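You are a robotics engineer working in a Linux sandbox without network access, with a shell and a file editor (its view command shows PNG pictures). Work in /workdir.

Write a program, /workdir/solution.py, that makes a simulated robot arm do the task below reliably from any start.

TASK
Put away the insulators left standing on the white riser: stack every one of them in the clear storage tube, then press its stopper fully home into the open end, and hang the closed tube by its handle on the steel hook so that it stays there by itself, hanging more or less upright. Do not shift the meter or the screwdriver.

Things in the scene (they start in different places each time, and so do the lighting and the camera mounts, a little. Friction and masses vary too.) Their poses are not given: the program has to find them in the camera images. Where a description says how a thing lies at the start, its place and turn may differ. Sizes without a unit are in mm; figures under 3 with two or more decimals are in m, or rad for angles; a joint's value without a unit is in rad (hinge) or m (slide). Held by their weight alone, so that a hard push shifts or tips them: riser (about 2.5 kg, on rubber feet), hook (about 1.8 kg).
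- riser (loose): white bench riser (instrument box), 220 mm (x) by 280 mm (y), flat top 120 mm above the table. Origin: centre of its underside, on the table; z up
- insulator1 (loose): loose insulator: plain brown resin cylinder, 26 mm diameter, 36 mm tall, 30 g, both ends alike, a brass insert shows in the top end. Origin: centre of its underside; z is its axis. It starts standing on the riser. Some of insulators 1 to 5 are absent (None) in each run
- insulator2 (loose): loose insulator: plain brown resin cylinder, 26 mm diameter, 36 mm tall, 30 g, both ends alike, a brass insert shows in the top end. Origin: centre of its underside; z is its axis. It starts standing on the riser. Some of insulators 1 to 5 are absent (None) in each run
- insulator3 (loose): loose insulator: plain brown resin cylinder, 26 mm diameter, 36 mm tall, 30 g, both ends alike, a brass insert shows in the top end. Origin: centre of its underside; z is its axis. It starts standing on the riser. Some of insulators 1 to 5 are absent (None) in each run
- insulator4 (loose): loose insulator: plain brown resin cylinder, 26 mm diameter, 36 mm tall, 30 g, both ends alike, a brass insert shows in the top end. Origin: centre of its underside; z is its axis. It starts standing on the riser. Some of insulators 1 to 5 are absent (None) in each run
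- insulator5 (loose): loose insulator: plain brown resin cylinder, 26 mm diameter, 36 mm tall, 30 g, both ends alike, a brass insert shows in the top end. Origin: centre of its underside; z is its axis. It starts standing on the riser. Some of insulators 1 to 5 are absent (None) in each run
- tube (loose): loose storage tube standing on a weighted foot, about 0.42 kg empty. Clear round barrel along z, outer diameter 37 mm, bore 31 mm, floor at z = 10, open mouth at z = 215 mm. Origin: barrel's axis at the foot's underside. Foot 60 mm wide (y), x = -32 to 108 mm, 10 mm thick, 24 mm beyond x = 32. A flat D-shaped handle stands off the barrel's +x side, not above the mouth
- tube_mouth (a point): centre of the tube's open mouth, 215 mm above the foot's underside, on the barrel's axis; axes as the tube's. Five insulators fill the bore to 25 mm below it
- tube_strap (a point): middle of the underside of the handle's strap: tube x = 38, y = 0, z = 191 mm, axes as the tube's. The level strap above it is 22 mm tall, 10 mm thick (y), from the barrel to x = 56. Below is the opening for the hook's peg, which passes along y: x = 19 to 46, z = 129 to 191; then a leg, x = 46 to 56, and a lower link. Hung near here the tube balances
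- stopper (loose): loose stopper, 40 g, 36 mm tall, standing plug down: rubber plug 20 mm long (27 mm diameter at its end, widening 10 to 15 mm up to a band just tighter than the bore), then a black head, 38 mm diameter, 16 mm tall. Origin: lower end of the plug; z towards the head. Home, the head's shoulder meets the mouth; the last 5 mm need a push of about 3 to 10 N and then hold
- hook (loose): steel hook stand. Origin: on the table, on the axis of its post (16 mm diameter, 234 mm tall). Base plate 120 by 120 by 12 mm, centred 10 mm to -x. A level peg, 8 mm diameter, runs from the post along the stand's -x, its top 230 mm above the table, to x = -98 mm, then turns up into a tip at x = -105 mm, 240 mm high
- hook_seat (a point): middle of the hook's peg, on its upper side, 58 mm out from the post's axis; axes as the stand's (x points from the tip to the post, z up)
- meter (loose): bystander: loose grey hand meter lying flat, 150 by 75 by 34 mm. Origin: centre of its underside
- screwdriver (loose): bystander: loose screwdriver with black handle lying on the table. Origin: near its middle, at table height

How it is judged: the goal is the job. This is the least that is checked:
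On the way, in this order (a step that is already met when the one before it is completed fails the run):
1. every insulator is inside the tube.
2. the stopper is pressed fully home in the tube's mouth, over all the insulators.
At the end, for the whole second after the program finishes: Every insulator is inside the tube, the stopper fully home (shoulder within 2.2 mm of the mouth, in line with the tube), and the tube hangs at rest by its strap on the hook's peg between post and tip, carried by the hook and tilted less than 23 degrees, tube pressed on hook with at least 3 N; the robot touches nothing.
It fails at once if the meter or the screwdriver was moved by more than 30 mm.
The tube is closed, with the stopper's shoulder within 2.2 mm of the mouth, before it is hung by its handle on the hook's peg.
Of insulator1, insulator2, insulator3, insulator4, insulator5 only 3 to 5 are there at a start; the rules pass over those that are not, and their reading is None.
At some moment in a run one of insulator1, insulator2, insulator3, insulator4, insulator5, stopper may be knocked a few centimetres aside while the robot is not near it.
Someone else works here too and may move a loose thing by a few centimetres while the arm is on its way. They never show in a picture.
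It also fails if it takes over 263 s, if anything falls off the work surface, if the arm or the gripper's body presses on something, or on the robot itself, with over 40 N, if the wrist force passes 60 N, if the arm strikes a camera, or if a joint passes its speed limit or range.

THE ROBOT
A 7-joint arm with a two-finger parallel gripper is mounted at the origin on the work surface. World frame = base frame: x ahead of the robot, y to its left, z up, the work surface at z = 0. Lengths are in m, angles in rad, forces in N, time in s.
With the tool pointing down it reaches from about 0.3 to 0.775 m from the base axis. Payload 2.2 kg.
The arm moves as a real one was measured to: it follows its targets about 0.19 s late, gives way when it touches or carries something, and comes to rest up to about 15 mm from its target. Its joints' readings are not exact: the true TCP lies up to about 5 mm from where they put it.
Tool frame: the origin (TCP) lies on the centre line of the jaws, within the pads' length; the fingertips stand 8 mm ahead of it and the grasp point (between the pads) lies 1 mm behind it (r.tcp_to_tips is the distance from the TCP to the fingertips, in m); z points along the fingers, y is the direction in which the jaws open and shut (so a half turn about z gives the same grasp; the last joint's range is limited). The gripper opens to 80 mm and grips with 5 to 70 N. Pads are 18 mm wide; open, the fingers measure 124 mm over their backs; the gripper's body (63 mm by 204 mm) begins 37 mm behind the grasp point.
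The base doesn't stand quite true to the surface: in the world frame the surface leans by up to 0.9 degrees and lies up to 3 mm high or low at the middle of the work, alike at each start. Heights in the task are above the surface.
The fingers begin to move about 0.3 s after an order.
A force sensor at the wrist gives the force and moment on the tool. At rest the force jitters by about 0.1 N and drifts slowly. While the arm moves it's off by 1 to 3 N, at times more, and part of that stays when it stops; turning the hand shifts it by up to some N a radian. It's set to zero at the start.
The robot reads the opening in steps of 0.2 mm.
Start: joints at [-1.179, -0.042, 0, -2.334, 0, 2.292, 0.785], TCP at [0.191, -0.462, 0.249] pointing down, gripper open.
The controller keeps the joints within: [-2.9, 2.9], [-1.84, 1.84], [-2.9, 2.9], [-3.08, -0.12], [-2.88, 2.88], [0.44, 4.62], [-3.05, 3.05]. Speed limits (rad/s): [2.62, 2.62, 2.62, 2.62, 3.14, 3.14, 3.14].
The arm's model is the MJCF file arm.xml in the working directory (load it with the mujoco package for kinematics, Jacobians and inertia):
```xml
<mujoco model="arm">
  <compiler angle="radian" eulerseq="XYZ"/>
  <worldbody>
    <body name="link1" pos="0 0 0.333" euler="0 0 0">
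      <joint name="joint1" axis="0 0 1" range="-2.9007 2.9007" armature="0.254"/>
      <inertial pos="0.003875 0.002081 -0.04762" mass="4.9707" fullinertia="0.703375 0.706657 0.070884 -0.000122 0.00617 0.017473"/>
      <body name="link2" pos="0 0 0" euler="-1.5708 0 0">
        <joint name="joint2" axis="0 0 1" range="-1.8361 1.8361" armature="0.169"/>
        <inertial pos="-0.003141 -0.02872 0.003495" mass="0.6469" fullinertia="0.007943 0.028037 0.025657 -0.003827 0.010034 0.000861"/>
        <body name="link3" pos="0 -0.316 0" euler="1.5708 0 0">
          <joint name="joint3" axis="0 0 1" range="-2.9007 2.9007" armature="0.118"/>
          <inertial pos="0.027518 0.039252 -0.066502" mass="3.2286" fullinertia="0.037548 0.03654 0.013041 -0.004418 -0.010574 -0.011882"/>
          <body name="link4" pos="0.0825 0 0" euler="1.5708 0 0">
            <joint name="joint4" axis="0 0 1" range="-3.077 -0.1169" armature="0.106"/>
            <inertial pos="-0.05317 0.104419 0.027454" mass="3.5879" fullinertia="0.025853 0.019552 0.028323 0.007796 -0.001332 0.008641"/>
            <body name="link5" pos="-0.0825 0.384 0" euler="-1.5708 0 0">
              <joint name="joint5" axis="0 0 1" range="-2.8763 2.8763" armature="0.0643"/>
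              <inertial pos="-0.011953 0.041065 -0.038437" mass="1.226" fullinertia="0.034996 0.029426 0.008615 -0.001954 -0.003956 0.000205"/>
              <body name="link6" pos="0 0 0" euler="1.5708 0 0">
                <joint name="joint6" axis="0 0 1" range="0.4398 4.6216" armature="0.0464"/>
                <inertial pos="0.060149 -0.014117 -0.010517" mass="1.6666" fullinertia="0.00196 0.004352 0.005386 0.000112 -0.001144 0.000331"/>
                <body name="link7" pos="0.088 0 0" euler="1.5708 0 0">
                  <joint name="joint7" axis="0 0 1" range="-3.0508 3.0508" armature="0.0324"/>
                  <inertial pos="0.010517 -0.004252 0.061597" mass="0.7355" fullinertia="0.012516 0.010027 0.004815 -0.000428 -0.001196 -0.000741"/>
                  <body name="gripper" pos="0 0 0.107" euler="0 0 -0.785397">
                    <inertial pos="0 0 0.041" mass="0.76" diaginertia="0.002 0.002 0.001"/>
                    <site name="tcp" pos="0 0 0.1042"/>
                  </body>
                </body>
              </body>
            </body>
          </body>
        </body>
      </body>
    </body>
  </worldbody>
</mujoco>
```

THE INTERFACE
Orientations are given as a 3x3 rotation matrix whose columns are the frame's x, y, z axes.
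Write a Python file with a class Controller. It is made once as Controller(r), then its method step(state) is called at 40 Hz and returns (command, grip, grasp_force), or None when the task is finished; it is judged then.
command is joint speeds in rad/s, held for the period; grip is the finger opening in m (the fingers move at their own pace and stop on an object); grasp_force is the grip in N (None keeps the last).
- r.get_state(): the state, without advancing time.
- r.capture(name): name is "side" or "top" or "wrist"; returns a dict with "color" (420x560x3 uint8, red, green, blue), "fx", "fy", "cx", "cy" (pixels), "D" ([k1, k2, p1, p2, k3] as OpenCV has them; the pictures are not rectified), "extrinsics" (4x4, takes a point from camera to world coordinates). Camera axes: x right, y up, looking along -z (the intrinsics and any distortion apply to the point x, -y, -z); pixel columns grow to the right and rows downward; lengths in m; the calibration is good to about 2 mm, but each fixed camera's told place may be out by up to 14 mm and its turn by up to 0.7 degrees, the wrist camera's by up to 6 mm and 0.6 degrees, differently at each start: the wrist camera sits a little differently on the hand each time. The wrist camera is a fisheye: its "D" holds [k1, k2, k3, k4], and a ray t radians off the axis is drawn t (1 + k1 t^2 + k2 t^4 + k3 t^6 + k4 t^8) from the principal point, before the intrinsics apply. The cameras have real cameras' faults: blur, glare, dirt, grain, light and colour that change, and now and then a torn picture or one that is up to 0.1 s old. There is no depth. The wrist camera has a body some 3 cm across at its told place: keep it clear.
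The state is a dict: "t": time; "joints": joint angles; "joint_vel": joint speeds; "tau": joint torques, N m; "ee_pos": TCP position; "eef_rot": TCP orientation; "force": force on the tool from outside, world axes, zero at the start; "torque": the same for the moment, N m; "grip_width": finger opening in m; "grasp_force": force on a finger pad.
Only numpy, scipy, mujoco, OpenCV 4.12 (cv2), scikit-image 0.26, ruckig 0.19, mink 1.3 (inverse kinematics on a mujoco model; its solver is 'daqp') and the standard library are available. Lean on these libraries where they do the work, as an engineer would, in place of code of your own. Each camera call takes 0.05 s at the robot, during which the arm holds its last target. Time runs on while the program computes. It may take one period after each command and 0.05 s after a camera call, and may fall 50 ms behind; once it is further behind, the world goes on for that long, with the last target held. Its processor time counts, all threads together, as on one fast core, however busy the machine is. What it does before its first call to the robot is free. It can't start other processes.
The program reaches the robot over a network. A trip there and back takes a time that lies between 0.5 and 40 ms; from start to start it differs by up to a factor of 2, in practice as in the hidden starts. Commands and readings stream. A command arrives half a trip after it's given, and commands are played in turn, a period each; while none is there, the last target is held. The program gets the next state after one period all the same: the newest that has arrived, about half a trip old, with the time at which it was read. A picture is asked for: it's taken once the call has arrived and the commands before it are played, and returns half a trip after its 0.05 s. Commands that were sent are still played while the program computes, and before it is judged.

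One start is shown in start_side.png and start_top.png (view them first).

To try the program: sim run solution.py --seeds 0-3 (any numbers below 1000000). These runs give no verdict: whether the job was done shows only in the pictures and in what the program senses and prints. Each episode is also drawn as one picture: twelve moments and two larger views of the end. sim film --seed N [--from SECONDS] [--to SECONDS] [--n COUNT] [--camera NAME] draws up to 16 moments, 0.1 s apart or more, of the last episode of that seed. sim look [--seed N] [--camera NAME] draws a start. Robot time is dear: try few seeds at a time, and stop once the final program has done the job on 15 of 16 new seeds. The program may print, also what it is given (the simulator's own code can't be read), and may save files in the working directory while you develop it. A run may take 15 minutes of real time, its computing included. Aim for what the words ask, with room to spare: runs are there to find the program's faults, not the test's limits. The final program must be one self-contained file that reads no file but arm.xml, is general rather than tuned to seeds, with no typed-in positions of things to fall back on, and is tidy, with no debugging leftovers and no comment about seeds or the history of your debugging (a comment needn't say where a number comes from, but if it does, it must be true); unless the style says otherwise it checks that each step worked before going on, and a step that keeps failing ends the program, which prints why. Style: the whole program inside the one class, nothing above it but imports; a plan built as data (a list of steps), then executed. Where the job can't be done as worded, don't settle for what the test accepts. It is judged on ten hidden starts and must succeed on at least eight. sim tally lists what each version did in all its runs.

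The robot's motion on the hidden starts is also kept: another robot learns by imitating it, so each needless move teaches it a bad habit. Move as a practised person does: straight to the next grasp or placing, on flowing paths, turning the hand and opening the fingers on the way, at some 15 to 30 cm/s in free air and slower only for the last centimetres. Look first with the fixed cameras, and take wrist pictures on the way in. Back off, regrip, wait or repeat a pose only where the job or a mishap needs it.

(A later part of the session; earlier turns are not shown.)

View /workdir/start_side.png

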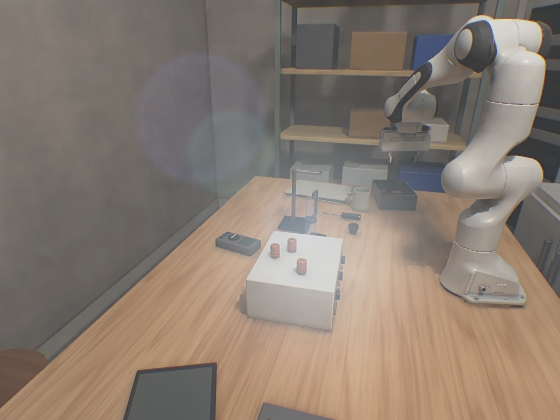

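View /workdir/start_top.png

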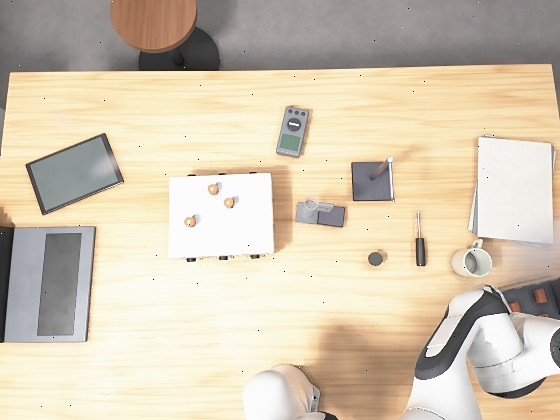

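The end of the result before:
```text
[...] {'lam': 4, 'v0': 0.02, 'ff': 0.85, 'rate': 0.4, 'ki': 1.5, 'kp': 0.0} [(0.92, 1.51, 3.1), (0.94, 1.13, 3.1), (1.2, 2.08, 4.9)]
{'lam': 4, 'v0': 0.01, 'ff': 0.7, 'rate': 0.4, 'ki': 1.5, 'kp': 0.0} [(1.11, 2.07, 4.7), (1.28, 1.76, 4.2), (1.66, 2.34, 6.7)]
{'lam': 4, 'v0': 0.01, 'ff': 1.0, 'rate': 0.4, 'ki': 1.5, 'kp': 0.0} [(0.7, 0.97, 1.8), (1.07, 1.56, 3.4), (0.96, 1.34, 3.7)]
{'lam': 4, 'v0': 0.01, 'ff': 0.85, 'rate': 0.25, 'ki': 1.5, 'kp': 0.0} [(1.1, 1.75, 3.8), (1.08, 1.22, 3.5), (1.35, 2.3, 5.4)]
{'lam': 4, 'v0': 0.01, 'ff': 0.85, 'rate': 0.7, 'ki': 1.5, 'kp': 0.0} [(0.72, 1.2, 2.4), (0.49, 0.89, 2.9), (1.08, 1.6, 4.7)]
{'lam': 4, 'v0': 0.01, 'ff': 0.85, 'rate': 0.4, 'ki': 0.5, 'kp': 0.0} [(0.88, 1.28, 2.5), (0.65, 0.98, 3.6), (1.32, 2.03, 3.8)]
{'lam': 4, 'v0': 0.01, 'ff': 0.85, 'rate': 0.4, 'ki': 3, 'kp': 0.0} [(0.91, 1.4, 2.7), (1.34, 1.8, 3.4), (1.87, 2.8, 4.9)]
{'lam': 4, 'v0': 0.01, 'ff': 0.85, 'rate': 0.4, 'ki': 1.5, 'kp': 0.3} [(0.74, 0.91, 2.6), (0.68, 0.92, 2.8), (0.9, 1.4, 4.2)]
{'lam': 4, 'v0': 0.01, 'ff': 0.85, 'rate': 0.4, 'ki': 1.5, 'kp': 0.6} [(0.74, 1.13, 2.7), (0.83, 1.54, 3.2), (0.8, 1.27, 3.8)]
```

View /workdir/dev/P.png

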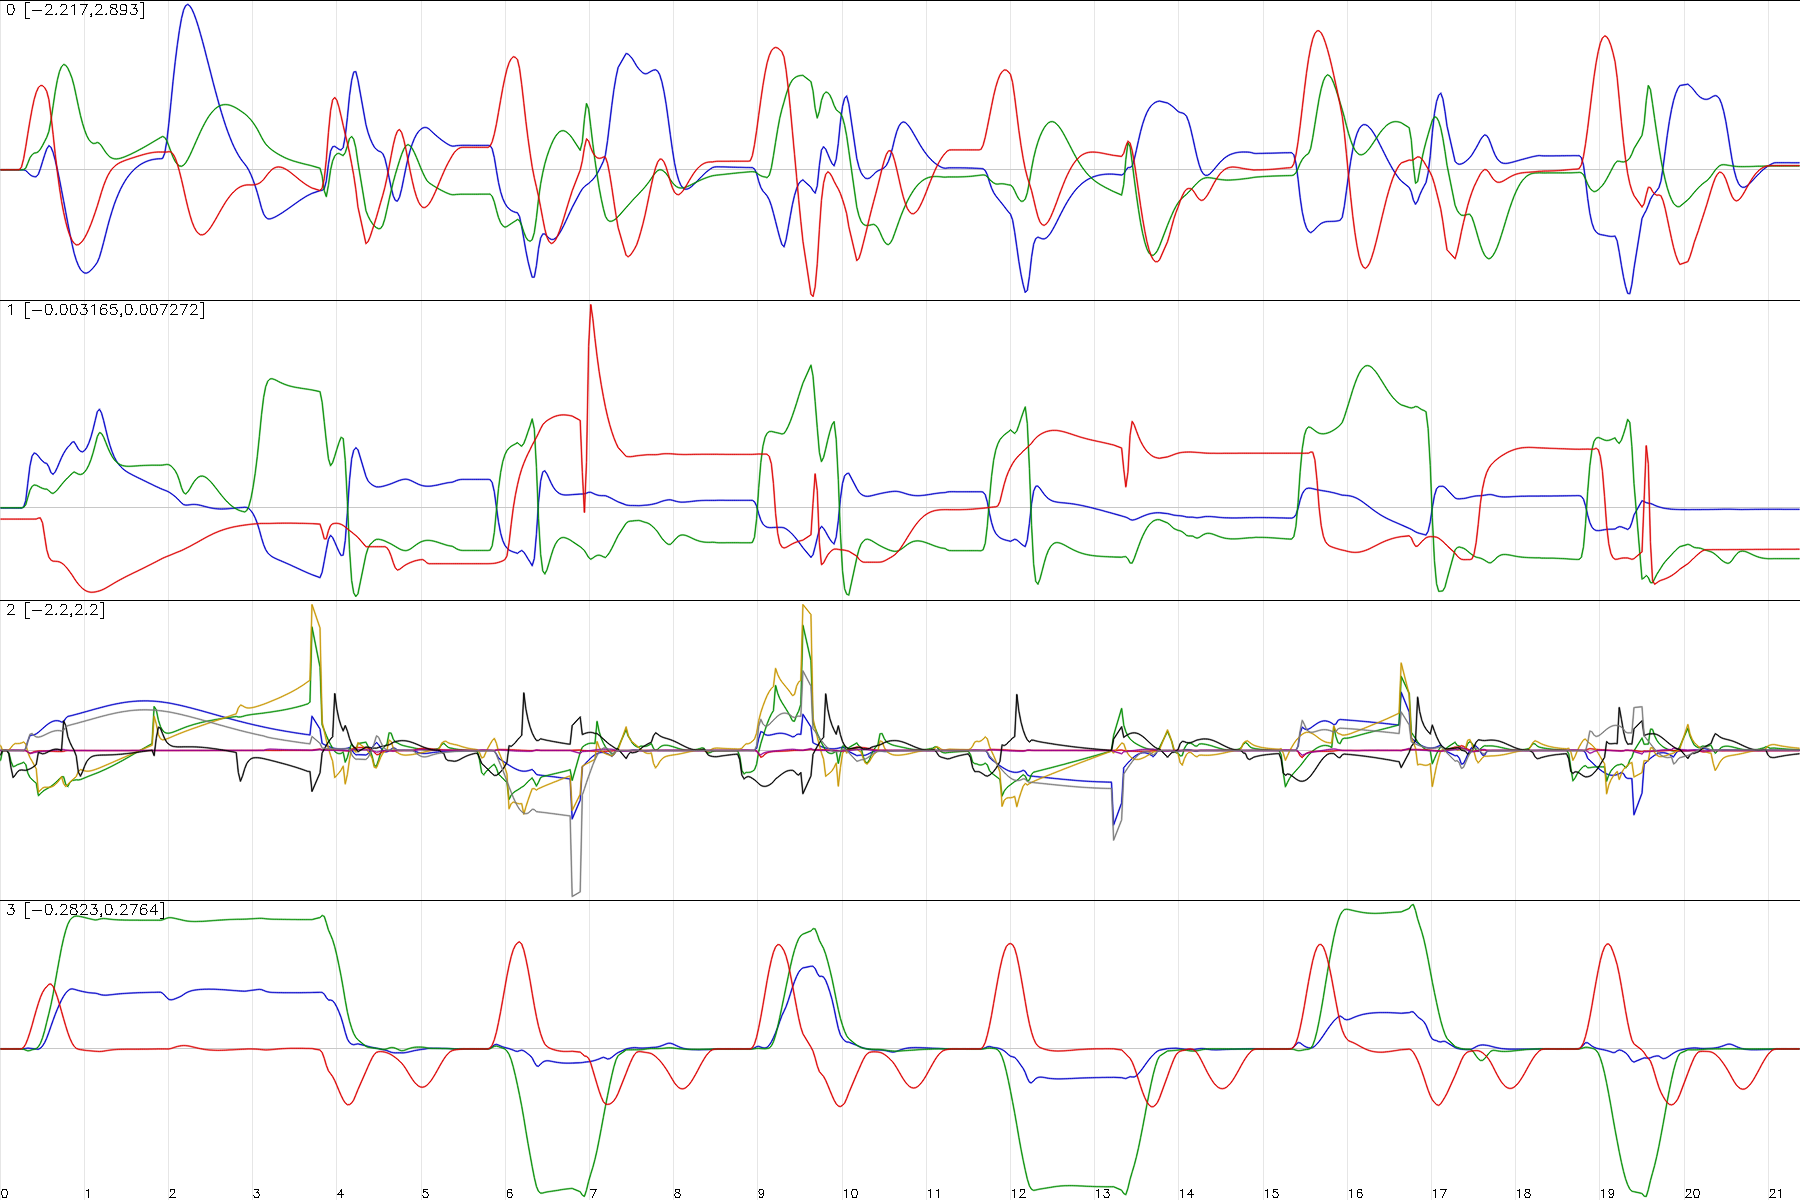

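```bash
cd /workdir; cat > solution.py <<'E'
import itertools
import time
from collections import deque
from types import SimpleNamespace

import cv2
import mujoco
import numpy as np
from scipy.spatial.transform import Rotation


class Controller:
    """Fills the tube with the insulators, closes it and hangs it on the hook.

    Seeing: outlines of solid models are matched to edges in the pictures. One Kalman filter holds
    the things' places together with the errors of the cameras, joint readings and table plane.
    Moving: the hand's path is a sum of overlapping smooth strokes, in the coordinates
    (x, y, z, lean about x, lean about y, yaw), followed by a servo that offsets lag and friction.
    Doing: the plan is a list of steps. Each is a generator that yields once per control period
    and returns None if it worked, or else what went wrong.
    """

    # Sizes of the things, m.
    RISER_TOP = 0.120
    PIECE_HEIGHT = 0.036            # insulator and stopper alike
    PLUG = 0.020
    MOUTH = 0.215
    STRAP = np.array([0.038, 0.0, 0.191])
    OPENING_X = 0.0325              # middle of the handle's opening
    SEAT = np.array([-0.058, 0.0, 0.230])
    TIP_X = -0.105
    TUBE_WEIGHT = 5.6               # N, filled and closed

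    # Grasps: height of the TCP above the thing's origin, opening on the way in, width held, grip.
    GRASPS = {
        "insulator": SimpleNamespace(height=0.029, opening=0.046, width=0.026, force=20.0),
        "stopper": SimpleNamespace(height=0.032, opening=0.056, width=0.038, force=50.0),
        "tube": SimpleNamespace(height=0.204, opening=0.050, width=0.010, force=60.0),
    }
    GATE = 0.014                    # gap at which the last picture before a grasp or entry is taken
    SPEED = 0.27
    TURN_SPEED = 1.4
    TRIES = 4

    # The arm's response, fitted to logged motion: delay, joint and flange impedance, friction.
    DT = 0.025
    DELAY = 0.11
    FINGER_DELAY = 0.3
    JOINT_STIFFNESS = np.diag([40.0, 30, 50, 25, 35, 25, 10])
    JOINT_DAMPING = np.diag([4.5, 6, 5, 5, 3, 2, 1])
    FLANGE_STIFFNESS = np.repeat([400.0, 15.0], 3)
    FLANGE_DAMPING = np.repeat([37.0, 2.0], 3)
    FRICTION = np.array([0.65, 1.12, 0.76, 0.85, 0.6, 0.84, 0.35])
    SAG = 1.4                       # N of the hand's weight that the arm leaves uncarried
    USED = [0, 1, 3, 4, 5, 6]       # joint 3 stays put, which fixes the elbow

    # The filter's state. Each thing adds (x, y, yaw, height above its support).
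    MOUNT = np.arange(0, 6)         # wrist camera on the hand: shift, turn
    TOP = np.arange(6, 12)          # top camera: shift, turn
    JOINTS = np.arange(12, 19)      # true minus read joint angles
    PLANE = np.arange(19, 22)       # table: height, slope along x, slope along y
    SWELL = np.arange(22, 23)       # pixels by which outlines look too large
    HELD = np.arange(23, 26)        # origin of the held piece in the tool frame
    SHAKE = np.arange(26, 33)       # one picture's own pose error, and its age
    MIDDLE = 0.55                   # x at which the table's height is counted

    # ------------------------------------------------------------------ plan and execution

    def __init__(self, r):
        cv2.setNumThreads(1)
        self.r = r
        self.model = mujoco.MjModel.from_xml_path("arm.xml")
        self.data = mujoco.MjData(self.model)
        self.shapes = self.make_shapes()
        self.x = np.zeros(33)
        self.P = np.diag(np.r_[[0.003] * 3, [0.005] * 3, [0.008] * 3, [0.006] * 3,
                               [0.003] * 4, [0.012] * 3, 0.003, 0.012, 0.012, 0.3, [0.001] * 10] ** 2)
        self.things = {}
        self.held = None
        self.clutter = np.zeros((0, 2))

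        self.state = r.get_state()
        self.history = deque([self.state], maxlen=12)
        heading = self.state["eef_rot"][:, 0]
        self.origin = np.r_[self.state["ee_pos"], 0, 0, np.arctan2(heading[1], heading[0])]
        self.strokes = []
        self.q_path = self.state["joints"].copy()
        self.q_sent = self.state["joints"].copy()
        self.friction = np.zeros(7)
        self.trim = np.zeros(7)
        self.lift = self.lift_goal = 0.0    # upward force added to the hand, N
        self.touching = False               # in contact: height errors are left alone
        self.lead = 0.0
        self.grip, self.grip_force = 0.08, 20.0
        self.tick = time.process_time()

        self.plan = [(self.survey,)]
        self.job = self.execute()

    def make_plan(self):
        return self.filling_steps() + [
            (self.check_riser,),
            (self.pick, "stopper"),
            (self.press_stopper, "stopper"),
            (self.take_tube,),
            (self.hang_tube,),
            (self.check_hanging,),
        ]

    def filling_steps(self):
        """Pick and drop for each insulator, those nearest the tube first."""
        tube = self.pose("tube")[1]
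        names = sorted(self.insulators(), key=lambda n: np.linalg.norm(self.pose(n)[1] - tube))
        return [(action, name) for name in names for action in (self.pick, self.drop_in)]

    def execute(self):
        """Runs the plan. A step that fails is tried again; steps may add steps to the plan."""
        failures = {}
        while self.plan:
            step = self.plan.pop(0)
            action, *args = step
            rest = len(self.plan)
            problem = yield from action(*args)
            if problem is None:
                continue
            label = " ".join([action.__name__, *args])
            failures[label] = failures.get(label, 0) + 1
            if failures[label] >= self.TRIES:
                print(f"Giving up at '{label}': {problem}.")
                yield from self.until(self.end_time())
                return
            print(f"{self.now:.1f} s, '{label}': {problem}; trying again.")
            self.plan.insert(len(self.plan) - rest, step)
        print(f"Done after {self.now:.1f} s: the closed tube hangs on the hook.")

    def step(self, state):
        self.tick = time.process_time()
        self.state = state
        self.history.append(state)
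        if next(self.job, "finished") == "finished":
            return None
        return self.servo(), self.grip, self.grip_force

    @property
    def now(self):
        return self.state["t"]

    def until(self, t):
        while self.now < t:
            yield

    def breathe(self):
        """Lets a command go out when this period's computing time is used up."""
        if time.process_time() - self.tick > 0.014:
            yield

    # ------------------------------------------------------------------ steps

    def survey(self):
        """Finds everything with the top camera, and the wrist camera's place from the pads."""
        self.things.clear()
        top = self.photo("top")
        missing = self.find_furniture(top)
        if missing:
            return f"cannot find the {missing}"
        self.find_insulators(top)
        if not self.insulators():
            return "no insulator is seen on the riser"
        wrist = yield from self.snap()
        if not self.see_pads(wrist, search=True):
            return "the wrist camera does not show the fingers"
        self.plan += self.make_plan()
        yield

    def pick(self, name):
        """Takes an insulator or the stopper from above."""
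        if name not in self.things:
            return None
        grasp = self.GRASPS[self.things[name].kind]
        rise = self.PIECE_HEIGHT - grasp.height + self.r.tcp_to_tips + self.GATE
        yaw = yield from self.pick_yaw(name, grasp)
        self.grip = grasp.opening

        def target(height=0.0):
            return self.hand_over(name, [0, 0, grasp.height + height], yaw)

        problem = yield from self.approach(name, lambda: target(rise), 0.004)
        if problem == "not in sight":
            yield from self.look_again(name)
        if problem:
            return f"the {name} is {problem}"

        down = self.stroke_to(target(), 0.07)
        self.grip_force = grasp.force
        bumped = yield from self.guard(down + self.DELAY - self.FINGER_DELAY, 7.0)
        if bumped:
            yield from self.back_off(rise)
            return "the fingers met something on the way down"
        yield from self.close_fingers(grasp)
        if abs(self.state["grip_width"] - grasp.width) > 0.003:
            self.grip = grasp.opening
            yield from self.until(self.now + 0.6)
            yield from self.back_off(rise + 0.02)
            return "the fingers did not close on it"

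        picture = yield from self.snap()
        R, p = self.hand()
        x, _, z = (self.pose(name)[1] - p) @ R
        self.reset(self.HELD, [x, 0, z], [0.0012, 0.0002, 0.001])
        self.held = self.things.pop(name).kind
        self.see_pads(picture)
        self.see_held(picture)

    def drop_in(self, name):
        """Lowers the held insulator into the mouth as far as the fingers allow and lets go."""
        if self.held is None:
            return None
        yaw = self.drop_yaw(self.goal()[5])
        problem = yield from self.approach("tube", lambda: self.piece_over_mouth(self.GATE, yaw), 0.002)
        if self.lost_piece():
            return None
        if problem:
            return (yield from self.tube_problem(problem))

        depth = self.x[self.HELD][2] - self.r.tcp_to_tips - 0.004
        down = self.stroke_to(self.piece_over_mouth(-depth, yaw), 0.06)
        if (yield from self.guard(down, 3.5, lambda: self.gap() < -0.007)) or self.gap() > -0.005:
            return (yield from self.missed_mouth())
        self.grip = self.GRASPS["insulator"].opening
        opened = self.now + self.FINGER_DELAY
        yield from self.until(opened - 0.1)
        picture = yield from self.snap()
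        yield from self.see(picture, ["hook", "riser", "stopper", *self.insulators()])
        while self.state["grip_width"] < self.GRASPS["insulator"].width + 0.003:
            if self.now > opened + 1.5:
                return "the fingers do not open"
            yield
        self.held = None
        self.loosen("tube", 0.001)

    def check_riser(self):
        """Looks for insulators that are still out, and puts them into the plan."""
        if self.insulators():
            self.plan[:0] = self.filling_steps() + [(self.check_riser,)]
            return None
        top = self.photo("top")
        yield from self.see(top, ["riser", "stopper"], "riser")
        self.find_insulators(top)
        if self.insulators():
            self.plan[:0] = self.filling_steps()
            return "an insulator is still on the riser"

    def press_stopper(self, name):
        """Enters the plug and pushes it home, the jaws already turned to suit the handle."""
        yaw = self.square_yaw(self.yaw_of("tube"), "tube")
        problem = yield from self.approach("tube", lambda: self.piece_over_mouth(self.GATE, yaw), 0.0015)
        if self.lost_piece():
            self.add_thing(name, "stopper", *self.last_stopper)
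            self.plan.insert(0, (self.pick, name))
            return "the stopper has slipped from the fingers"
        if problem:
            return (yield from self.tube_problem(problem))

        down = self.stroke_to(self.piece_over_mouth(-self.PLUG, yaw), 0.05)
        unloaded = self.force()
        if (yield from self.guard(down, 3.5, lambda: self.gap() < -0.007)) or self.gap() > -0.005:
            return (yield from self.missed_mouth())
        yield from self.until(down - 0.15)
        self.touching = True
        for push in (20.0, 32.0):
            self.lift_goal = -push
            deadline, firm = self.now + 1.5, 0
            while firm < 5 and self.now < deadline:
                resting = abs(self.twist()[2]) < 0.002
                firm = firm + 1 if resting and (self.force() - unloaded)[2] > 0.75 * push else 0
                yield
            proud = self.gap() + self.PLUG
            home = firm >= 5 and proud < 0.002
            if home:
                break
        self.lift_goal = 0.0
        if not home:
            yield from self.until(self.now + 0.6)
            self.touching = False
            yield from self.back_off(0.03)
            self.loosen("tube", 0.003)
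            return f"the stopper stays {proud * 1000:.1f} mm proud"
        self.grip = self.GRASPS["tube"].opening
        yield from self.until(self.now + self.FINGER_DELAY + 0.15)
        self.touching = False
        self.held = None
        self.things["tube"].kind = "closed tube"

    def take_tube(self):
        """Slides the open fingers from the stopper to the strap and grips it."""
        grasp = self.GRASPS["tube"]
        self.grip = grasp.opening
        yaw = self.square_yaw(self.yaw_of("tube"), "tube", facing=False)
        target = self.hand_over("tube", [self.STRAP[0], 0, grasp.height], yaw)
        across = self.stroke_to(np.r_[target[:2], self.goal()[2], target[3:]], 0.12)
        down = self.stroke_to(target, 0.08, across - 0.3)
        self.grip_force = grasp.force
        bumped = yield from self.guard(down + self.DELAY - self.FINGER_DELAY - 0.1, 9.0)
        if not bumped:
            yield from self.close_fingers(grasp)
        if bumped or abs(self.state["grip_width"] - grasp.width) > 0.003:
            self.grip = grasp.opening
            yield from self.until(self.now + 0.7)
            yield from self.back_off(0.05)
            self.loosen("tube", 0.005)
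            yield from self.look(["tube"], "tube")
            return "the fingers did not close on the strap"
        (R, p), (R_tube, p_tube) = self.hand(), self.pose("tube")
        side = np.sign(R[:, 0] @ R_tube[:, 0])
        x, _, z = (p_tube - p) @ R
        self.reset(self.HELD, [x, 0, z], [0.001] * 3)
        self.held, self.held_turn = "closed tube", np.diag([side, -side, -1.0])
        self.things.pop("tube")

    def hang_tube(self):
        """Threads the handle over the tip, sets the strap down on the peg and lets go."""
        self.lift_goal = self.TUBE_WEIGHT
        yaw = self.square_yaw(self.yaw_of("hook") + np.pi / 2, "hook", facing=False)

        def target(along, height, contact=self.OPENING_X):
            """Hand pose with the strap's underside, at tube x = contact, over the peg's line."""
            point = self.held_turn @ [contact, 0, self.STRAP[2]] + self.x[self.HELD]
            return self.hand_over("hook", [along, 0, self.SEAT[2] + height], yaw, point)

        clear = 0.028
        problem = yield from self.approach("hook", lambda: target(self.TIP_X - 0.04, clear), 0.006,
                                           sideways=True)
        if abs(self.state["grip_width"] - self.GRASPS["tube"].width) > 0.004:
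            return "the tube has slipped from the fingers"
        if problem:
            return f"the hook is {problem}"

        along = self.stroke_to(target(self.SEAT[0], clear), 0.11)
        if (yield from self.guard(along - 0.3, 5.0)):
            yield from self.until(self.stroke_to(target(self.TIP_X - 0.06, clear), 0.1))
            self.loosen("hook", 0.005)
            return "the handle met the hook"
        carrying = self.force()
        down = self.stroke_to(target(self.SEAT[0], 0.0, self.STRAP[0]), 0.05)
        yield from self.until(down - 0.1)
        self.touching, self.lift_goal = True, -1.0
        deadline, borne = self.now + 2.0, 0
        while borne < 4 and self.now < deadline:
            borne = borne + 1 if (self.force() - carrying)[2] > 0.6 * self.TUBE_WEIGHT else 0
            if self.now > down + 0.5:
                self.lift_goal = -4.0
            yield
        if borne < 4 or abs(self.state["ee_pos"][2] - self.goal()[2]) > 0.006:
            self.touching, self.lift_goal = False, self.TUBE_WEIGHT
            yield from self.back_off(clear)
            yield from self.until(self.stroke_to(target(self.TIP_X - 0.06, clear), 0.1))
            self.loosen("hook", 0.005)
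            return "the peg does not take the tube's weight"

        self.hung = self.held_pose(*self.hand())
        self.grip, self.lift_goal = 0.034, 0.0
        deadline = self.now + 1.5
        while self.state["grip_width"] < 0.02 and self.now < deadline:
            yield
        self.touching, self.held = False, None
        self.stroke([0, 0, 0.06, 0, 0, 0], 0.15)

    def check_hanging(self):
        """Watches the tube from above until it hangs still."""
        yield from self.until(self.end_time() + self.DELAY)
        feet = deque(maxlen=6)
        deadline = self.now + 8.0
        R, p = self.hung
        pivot = p + R @ self.STRAP
        while self.now < deadline:
            picture = yield from self.snap()
            match = self.align(picture, self.shapes["closed tube"], R, p,
                               [0.003] * 3 + [0.08] * 3, self.solids(picture), pivot)
            if match and match.quality > 0.4:
                R, p = match.R, match.p
                feet.append(p)
            if len(feet) == feet.maxlen and np.ptp(feet, axis=0)[:2].max() < 0.0025:
                return None if R[2, 2] > np.cos(0.3) else "the tube hangs askew"
            yield
        return "the tube is not seen hanging still"

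    # ------------------------------------------------------------------ parts of steps

    def approach(self, name, target, tolerance, sideways=False):
        """Swings to target(), correcting it from wrist pictures of the named thing on the way.

        Returns as the hand is arriving, so that the next stroke flows on from this one.
        """
        end = yield from self.swing_to(target(), sideways)
        while end - self.now > 0.6:
            yield from self.until(end - 0.75 - 0.9 * ((end - self.now - 0.75) // 0.9))
            others = [n for n in ("riser", "tube", "hook", "stopper", *self.insulators()) if n != name]
            before = {n: self.pose(n)[1] for n in self.things}
            yield from self.look(sorted([name, *others], key=lambda n: n != "riser"), name)
            moved = any(np.linalg.norm(self.pose(n)[1] - p) > 0.015 and self.things[n].moved
                        for n, p in before.items())
            if moved and not self.reroute(target()):
                self.brake()
                return "no longer where it can be reached as planned"
            end = max(end, self.stroke_to(target(), 0.12))
            if end - self.now < 0.9:
                break
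        for _ in range(5):
            yield from self.until(end - 0.15)
            seen = yield from self.look([name], name)
            change = np.linalg.norm((target() - self.goal())[:2])
            if change > 0.015 and not self.reroute(target()):
                return "no longer where it can be reached as planned"
            end = max(self.now + 0.25, self.stroke_to(target(), 0.12))
            if name in seen and change < tolerance:
                return None
        return "not in sight" if name not in seen else "not holding still"

    def look_again(self, name):
        """Rises and searches afresh for a piece that is not where it was."""
        yield from self.back_off(0.08)
        if name == "stopper":
            yield from self.look([name], name, reach=0.12)
            return
        picture = yield from self.snap()
        yield from self.see(picture, ["riser"], "riser")
        self.things.pop(name)
        self.find_insulators(picture)

    def tube_problem(self, problem):
        if problem == "not in sight":
            yield from self.back_off(0.06)
            yield from self.look(["tube"], "tube", reach=0.1)
        return f"the tube is {problem}"

    def missed_mouth(self):
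        """The piece stands on the rim: learns the rim's height from that, and lifts it off."""
        self.brake()
        gap = self.gap()
        if abs(gap) < 0.006:
            row = np.zeros((1, len(self.x)))
            row[0, [self.things["tube"].index[3], self.PLANE[0], self.HELD[2]]] = 1.0
            row[0, self.JOINTS] = -self.kinematics(self.state["joints"])[2][2]
            gain = self.P @ row.T / (row @ self.P @ row.T + 0.0005 ** 2)
            self.x += gain[:, 0] * gap
            self.P -= gain @ row @ self.P
        self.loosen("tube", 0.003)
        self.P[self.HELD, self.HELD] += np.array([0.0015, 0.0002, 0.001]) ** 2
        yield from self.back_off(self.GATE + 0.01)
        self.see_held((yield from self.snap()))
        return "it met the rim"

    def lost_piece(self):
        if abs(self.state["grip_width"] - self.GRASPS[self.held].width) < 0.005:
            return False
        self.held = None
        return True

    def close_fingers(self, grasp):
        """Closes the jaws and waits until they have stopped."""
        self.grip, self.grip_force = 0.0, grasp.force
        start = self.now
        while self.now < start + 2.5:
            yield
            widths = [s["grip_width"] for s in list(self.history)[-3:]]
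            if np.ptp(widths) < 0.0005 and widths[-1] < grasp.opening - 0.004 and self.now > start + 0.4:
                return

    def guard(self, t, limit, done=lambda: False):
        """Waits until time t or done(); stops and returns True if the hand meets something."""
        free = self.force()
        while self.now < t and not done():
            if np.linalg.norm(self.force(2) - free) > limit:
                self.brake()
                return True
            yield
        return False

    def back_off(self, height):
        """Goes straight up from where the hand really is."""
        self.brake()
        rise = self.state["ee_pos"][2] + height - self.goal()[2]
        yield from self.until(self.stroke([0, 0, rise, 0, 0, 0], 0.15) + self.DELAY)

    def force(self, count=4):
        return np.mean([s["force"] for s in list(self.history)[-count:]], axis=0)

    def gap(self):
        """Height of the held piece's lower end above the tube's mouth."""
        R, p = self.pose("tube")
        return (self.held_pose(*self.hand())[1] - p) @ R[:, 2] - self.MOUTH

    # ------------------------------------------------------------------ hand poses and paths

    def hand_over(self, name, point, yaw, tool_point=(0, 0, 0)):
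        """Path coordinates that truly put tool_point at a point of a thing, square to the table."""
        R, p = self.pose(name)
        true = np.r_[0, 0, 0, self.x[self.PLANE[2]], -self.x[self.PLANE[1]], yaw]
        true[:3] = p + R @ point - self.attitude(true) @ tool_point
        q = self.q_path.copy()
        q[0] = np.arctan2(true[1], true[0])
        q[6] = q[0] - yaw + np.pi / 4
        R, p, _ = self.kinematics(self.solve(true, q, 6) - self.x[self.JOINTS])
        twist = self.rotation_vector(R @ self.attitude(np.r_[0, 0, 0, 0, 0, yaw]).T)
        return np.r_[p, twist[:2], yaw + twist[2]]

    def piece_over_mouth(self, gap, yaw):
        return self.hand_over("tube", [0, 0, self.MOUTH + gap], yaw, self.x[self.HELD])

    def yaws_in_range(self, yaws, name):
        """Those of the yaws that the last joint reaches with ease at the named thing."""
        p = self.pose(name)[1]
        last_joint = np.arctan2(p[1], p[0]) - yaws + np.pi / 4
        return yaws[np.abs(last_joint) < 2.7]

    def square_yaw(self, yaw, name, facing=True):
        """The handiest of yaw and its half turns; facing favours yaw itself."""
        yaws = self.yaws_in_range(yaw + np.pi * np.arange(-3, 4), name)
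        return yaws[np.argmin(np.abs(yaws - self.goal()[5]) + 0.6 * facing * (np.cos(yaws - yaw) < 0))]

    def drop_yaw(self, yaw):
        """The nearest yaw at which the held piece does not hide the handle from the camera."""
        yaws = self.yaws_in_range(yaw + np.arange(-60, 61) * 0.05, "tube")
        yaws = yaws[np.cos(yaws - self.yaw_of("tube")) > np.cos(2.0)]
        return yaws[np.argmin(np.abs(yaws - yaw))]

    def pick_yaw(self, name, grasp):
        """The yaw that leaves room for the hand and needs little turning before and after."""
        start = self.goal()[5]
        p = self.pose(name)[1] + [0, 0, grasp.height]
        points = self.obstacles(name)
        points = points[np.linalg.norm(points[:, :2] - p[:2], axis=1) < 0.16]
        boxes = self.hand_boxes(grasp.opening)
        near = self.clutter - p[:2]
        near = near[np.linalg.norm(near, axis=1) > 0.03] if name == "stopper" else near[:0]
        costs = {}
        for yaw in self.yaws_in_range(start + np.arange(-24, 25) * 0.2, name):
            column = np.array([np.r_[p + [0, 0, h], 0, 0, yaw] for h in np.arange(0, 0.2, 0.03)])
            room = self.clearance(column, boxes, points)
            if name == "stopper":
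                onward = abs((yaw - self.yaw_of("tube") + np.pi / 2) % np.pi - np.pi / 2)
            else:
                onward = abs(self.drop_yaw(yaw) - yaw)
            x, y = np.abs(near @ [[np.cos(yaw), -np.sin(yaw)], [np.sin(yaw), np.cos(yaw)]]).T
            over_clutter = 1.5 * np.any((x < 0.025) & (y < 0.06)) + 0.7 * np.any((x < 0.04) & (y < 0.12))
            costs[yaw] = (abs(yaw - start) + onward + over_clutter
                          + 100 * max(0, 0.025 - room) + 600 * max(0, 0.01 - room))
            yield from self.breathe()
        return min(costs, key=costs.get)

    def hand_boxes(self, opening):
        """(centre, half size) in the tool frame of the hand, wrist, camera and what is held."""
        y = opening / 2 * 1000
        boxes = [(0, 0, -72, 32, 102, 34), (0, 0, -160, 50, 50, 56), (69, 13, -83, 22, 22, 22)]
        for side in (1, -1):
            boxes += [(0, side * (y + 7), -1, 10, 7, 9), (0, side * (y + 14), -24, 11, 10, 14)]
        boxes = np.array(boxes) / 1000
        if self.held:
            R, p = self.held_pose(np.eye(3), np.zeros(3))
            own = self.shapes[self.held].boxes
            boxes = np.vstack([boxes, np.c_[own[:, :3] @ R.T + p, own[:, 3:]]])
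        return boxes

    def obstacles(self, skip=None):
        """Points on the edges of all things."""
        clouds = []
        for name, thing in self.things.items():
            if name != skip:
                R, p = self.pose(name)
                clouds.append(self.shapes[thing.kind].cloud @ R.T + p)
        return np.vstack(clouds)

    @staticmethod
    def distances(path, boxes, points):
        """For each pose of the path, the least distance between the hand's boxes and the points."""
        if len(points) == 0:
            return np.ones(len(path))
        d = (points[None] - path[:, None, :3]).astype(np.float32)
        c, s = np.cos(path[:, 5:], dtype=np.float32), np.sin(path[:, 5:], dtype=np.float32)
        local = c * d[..., 0] + s * d[..., 1], s * d[..., 0] - c * d[..., 1], -d[..., 2]
        squares = [sum(np.maximum(np.abs(local[k] - box[k]) - box[3 + k], 0) ** 2 for k in range(3)).min(1)
                   for box in boxes.astype(np.float32)]
        return np.sqrt(np.min(squares, axis=0))

    def clearance(self, path, boxes, points):
        return self.distances(path, boxes, points).min()

    def shortfall(self, path, boxes, points):
        """By how much a path passes too close to something. Near its ends it may be closer."""
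        room = self.distances(path, boxes, points)
        wanted = 0.022
        for end in (0, -1):
            away = np.linalg.norm(path[:, :3] - path[end, :3], axis=1)
            wanted = np.minimum(wanted, 0.7 * room[end] + 0.25 * np.maximum(0, away - 0.03))
        return np.max((wanted - room) * (1 + (room < 0.004)) + 0.01 * (room == 0) * (wanted > 0))

    def swing_to(self, target, sideways=False):
        """Starts the quickest clear arc (up, across, down) to the target; returns its end time."""
        start = self.goal()
        delta = target - start
        if np.linalg.norm(delta[:2]) < 0.012 and abs(delta[5]) < 0.1:
            return self.stroke_to(target, 0.15)
        low = max(start[2], target[2])
        apexes = low + np.array([0.0 if sideways else 0.012, 0.035, 0.065, 0.1, 0.14, 0.2, 0.26])
        arcs = []
        for apex, wait, late in itertools.product(apexes, (0.2, 0.45, 0.7, 1.0), (0.25, 0.5, 0.75, 1.0)):
            up = self.make_stroke([0, 0, apex - start[2], 0, 0, 0], 0.8 * self.SPEED, 0.0)
            across = self.make_stroke(delta * [1, 1, 0, 1, 1, 1], self.SPEED, wait * up.span)
            down = self.make_stroke([0, 0, target[2] - apex, 0, 0, 0], 0.8 * self.SPEED, 0.0)
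            down.start = max(across.start + across.span - (1 - late) * down.span, 0.75 * up.span)
            end = max(s.start + s.span for s in (up, across, down))
            arcs.append((end + 2.0 * (apex - low), end, [up, across, down]))
        boxes = self.hand_boxes(self.grip or self.state["grip_width"])
        points = self.obstacles()
        points = points[self.near_line(points, start, target)]
        best = np.inf
        for _, end, strokes in sorted(arcs, key=lambda arc: arc[0]):
            path = start + self.travel(strokes, np.linspace(0, end, int(end / 0.07) + 2))
            lack = self.shortfall(path, boxes, points)
            if lack < best - 0.0005:
                best, chosen = lack, strokes
            if lack <= 0.0005:
                break
            yield from self.breathe()
        for stroke in chosen:
            stroke.start += self.now
        self.strokes += chosen
        return self.end_time()

    @staticmethod
    def near_line(points, a, b):
        line = (b - a)[:2]
        offset = points[:, :2] - a[:2]
        along = np.clip(offset @ line / (line @ line + 1e-9), 0, 1)
        return np.linalg.norm(offset - along[:, None] * line, axis=1) < 0.14

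    def reroute(self, target):
        """Whether the rest of the path is still clear when it is bent towards a new target."""
        strokes = self.strokes + [self.make_stroke(target - self.goal(), 0.12, self.now)]
        end = max(s.start + s.span for s in strokes)
        path = self.origin + self.travel(strokes, np.arange(self.now, end + 0.07, 0.07))
        boxes = self.hand_boxes(self.grip or self.state["grip_width"])
        return self.clearance(path, boxes, self.obstacles()) > 0.008

    # ------------------------------------------------------------------ strokes

    def make_stroke(self, delta, speed, start):
        """A displacement made at up to the given speed, with cosine ramps at both ends."""
        delta = np.asarray(delta, float)
        length = np.linalg.norm(delta[:3])
        cruise = max(length / speed, abs(delta[5]) / self.TURN_SPEED)
        ramp = np.clip(max(np.sqrt(length / 0.65), np.sqrt(abs(delta[5]) / 4.0)), 0.15, 0.42)
        if speed < 0.1:
            ramp = min(ramp, 0.2)
        return SimpleNamespace(delta=delta, start=start, ramp=ramp, span=ramp + max(cruise, ramp))

    def stroke(self, delta, speed, start=-np.inf):
        """Adds a stroke to the path and returns the time at which it ends."""
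        stroke = self.make_stroke(delta, speed, max(start, self.now))
        self.strokes.append(stroke)
        return stroke.start + stroke.span

    def stroke_to(self, target, speed, start=-np.inf):
        return self.stroke(target - self.goal(), speed, start)

    @staticmethod
    def travel(strokes, times):
        """Sum of the strokes' displacements at the given times."""
        total = np.zeros((len(times), 6))
        for s in strokes:
            t = np.clip(times - s.start, 0, s.span)
            ends = np.minimum([t, s.span - t], s.ramp)
            ends = (ends - s.ramp / np.pi * np.sin(np.pi * ends / s.ramp)) / 2
            done = ends[0] + np.clip(t - s.ramp, 0, s.span - 2 * s.ramp) + s.ramp / 2 - ends[1]
            total += np.outer(done / (s.span - s.ramp), s.delta)
        return total

    def goal(self):
        return self.origin + sum(s.delta for s in self.strokes)

    def end_time(self):
        return max([self.now] + [s.start + s.span for s in self.strokes])

    def brake(self):
        """Replaces the path by a smooth stop."""
        before, here = self.origin + self.travel(self.strokes, self.now + np.array([-0.01, 0]))
        velocity = (here - before) / 0.01
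        ramp = np.clip(np.linalg.norm(velocity[:3]) / 0.8, 0.08, 0.35)
        self.origin = here - velocity * ramp / 2
        self.strokes = [SimpleNamespace(delta=velocity * ramp, start=self.now - ramp, ramp=ramp, span=2 * ramp)]

    # ------------------------------------------------------------------ arm

    @staticmethod
    def rotation(vector):
        return cv2.Rodrigues(np.asarray(vector, float))[0]

    @staticmethod
    def rotation_vector(R):
        return cv2.Rodrigues(R)[0].ravel()

    def attitude(self, pose):
        c, s = np.cos(pose[5]), np.sin(pose[5])
        return self.rotation([pose[3], pose[4], 0]) @ np.array([[c, s, 0], [s, -c, 0], [0, 0, -1]])

    def pose_error(self, pose, R, p):
        return np.r_[pose[:3] - p, self.rotation_vector(self.attitude(pose) @ R.T)]

    def kinematics(self, q):
        """The TCP's rotation, position and Jacobian."""
        self.data.qpos[:] = q
        mujoco.mj_kinematics(self.model, self.data)
        mujoco.mj_comPos(self.model, self.data)
        J = np.zeros((6, 7))
        mujoco.mj_jacSite(self.model, self.data, J[:3], J[3:], 0)
        return self.data.site_xmat[0].reshape(3, 3).copy(), self.data.site_xpos[0].copy(), J

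    def solve(self, pose, q, rounds):
        q = q.copy()
        for _ in range(rounds):
            R, p, J = self.kinematics(q)
            change = np.linalg.solve(J[:, self.USED], self.pose_error(pose, R, p))
            q[self.USED] += change / max(1.0, np.abs(change).max() / 0.5)
        return q

    def hand(self):
        """The tool frame as it truly stands."""
        return self.kinematics(self.state["joints"] + self.x[self.JOINTS])[:2]

    def twist(self):
        """The TCP's speed and rate of turn over the last few readings."""
        past = self.history[max(-3, -len(self.history))]
        speeds = (self.state["joints"] - past["joints"]) / max(self.now - past["t"], self.DT)
        return self.kinematics(self.state["joints"])[2] @ speeds

    def servo(self):
        """Joint speeds that place the arm's spring-like target so that the hand follows the path."""
        for stroke in [s for s in self.strokes if s.start + s.span < self.now - 0.3]:
            self.origin = self.origin + stroke.delta
            self.strokes = [s for s in self.strokes if s is not stroke]
        h, t = 0.03, self.now + self.lead
        self.lead = 0.0
        due, *near = self.origin + self.travel(self.strokes, np.array([self.now - self.DELAY, t - h, t, t + h]))
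        before, self.q_path, after = (self.solve(pose, self.q_path, 2) for pose in near)
        speed, acceleration = (after - before) / (2 * h), (after - 2 * self.q_path + before) / h ** 2

        J = self.kinematics(self.q_path)[2]
        mujoco.mj_forward(self.model, self.data)
        inertial, flange = np.zeros(7), np.zeros((6, 7))
        mujoco.mj_mulM(self.model, self.data, inertial, acceleration)
        mujoco.mj_jacBody(self.model, self.data, flange[:3], flange[3:], self.model.body("gripper").id)
        stiffness = self.JOINT_STIFFNESS + flange.T * self.FLANGE_STIFFNESS @ flange
        damping = self.JOINT_DAMPING + flange.T * self.FLANGE_DAMPING @ flange

        miss = self.pose_error(due, self.state["eef_rot"], self.state["ee_pos"])
        miss[:3] = np.clip(miss[:3], -0.008, 0.008)
        miss[2] *= not self.touching
        miss[3:] -= np.clip(miss[3:], -0.004, 0.004)
        error = np.zeros(7)
        error[self.USED] = np.linalg.solve(J[:, self.USED], miss)
        urge = np.tanh((speed + 4.0 * error) / 0.006)
        self.friction += 0.55 * np.abs(urge) * (0.9 * self.FRICTION * np.sign(urge) - self.friction)
        self.trim = np.clip(self.trim + 1.2 * self.DT * stiffness @ error, -4.0, 4.0)
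        self.lift += np.clip(0.3 * (self.lift_goal - self.lift), -1.5, 1.5)
        torque = (inertial + damping @ speed + self.friction + self.trim + 0.3 * stiffness @ error
                  + J[2] * (self.SAG + self.lift))

        limits = self.model.jnt_range
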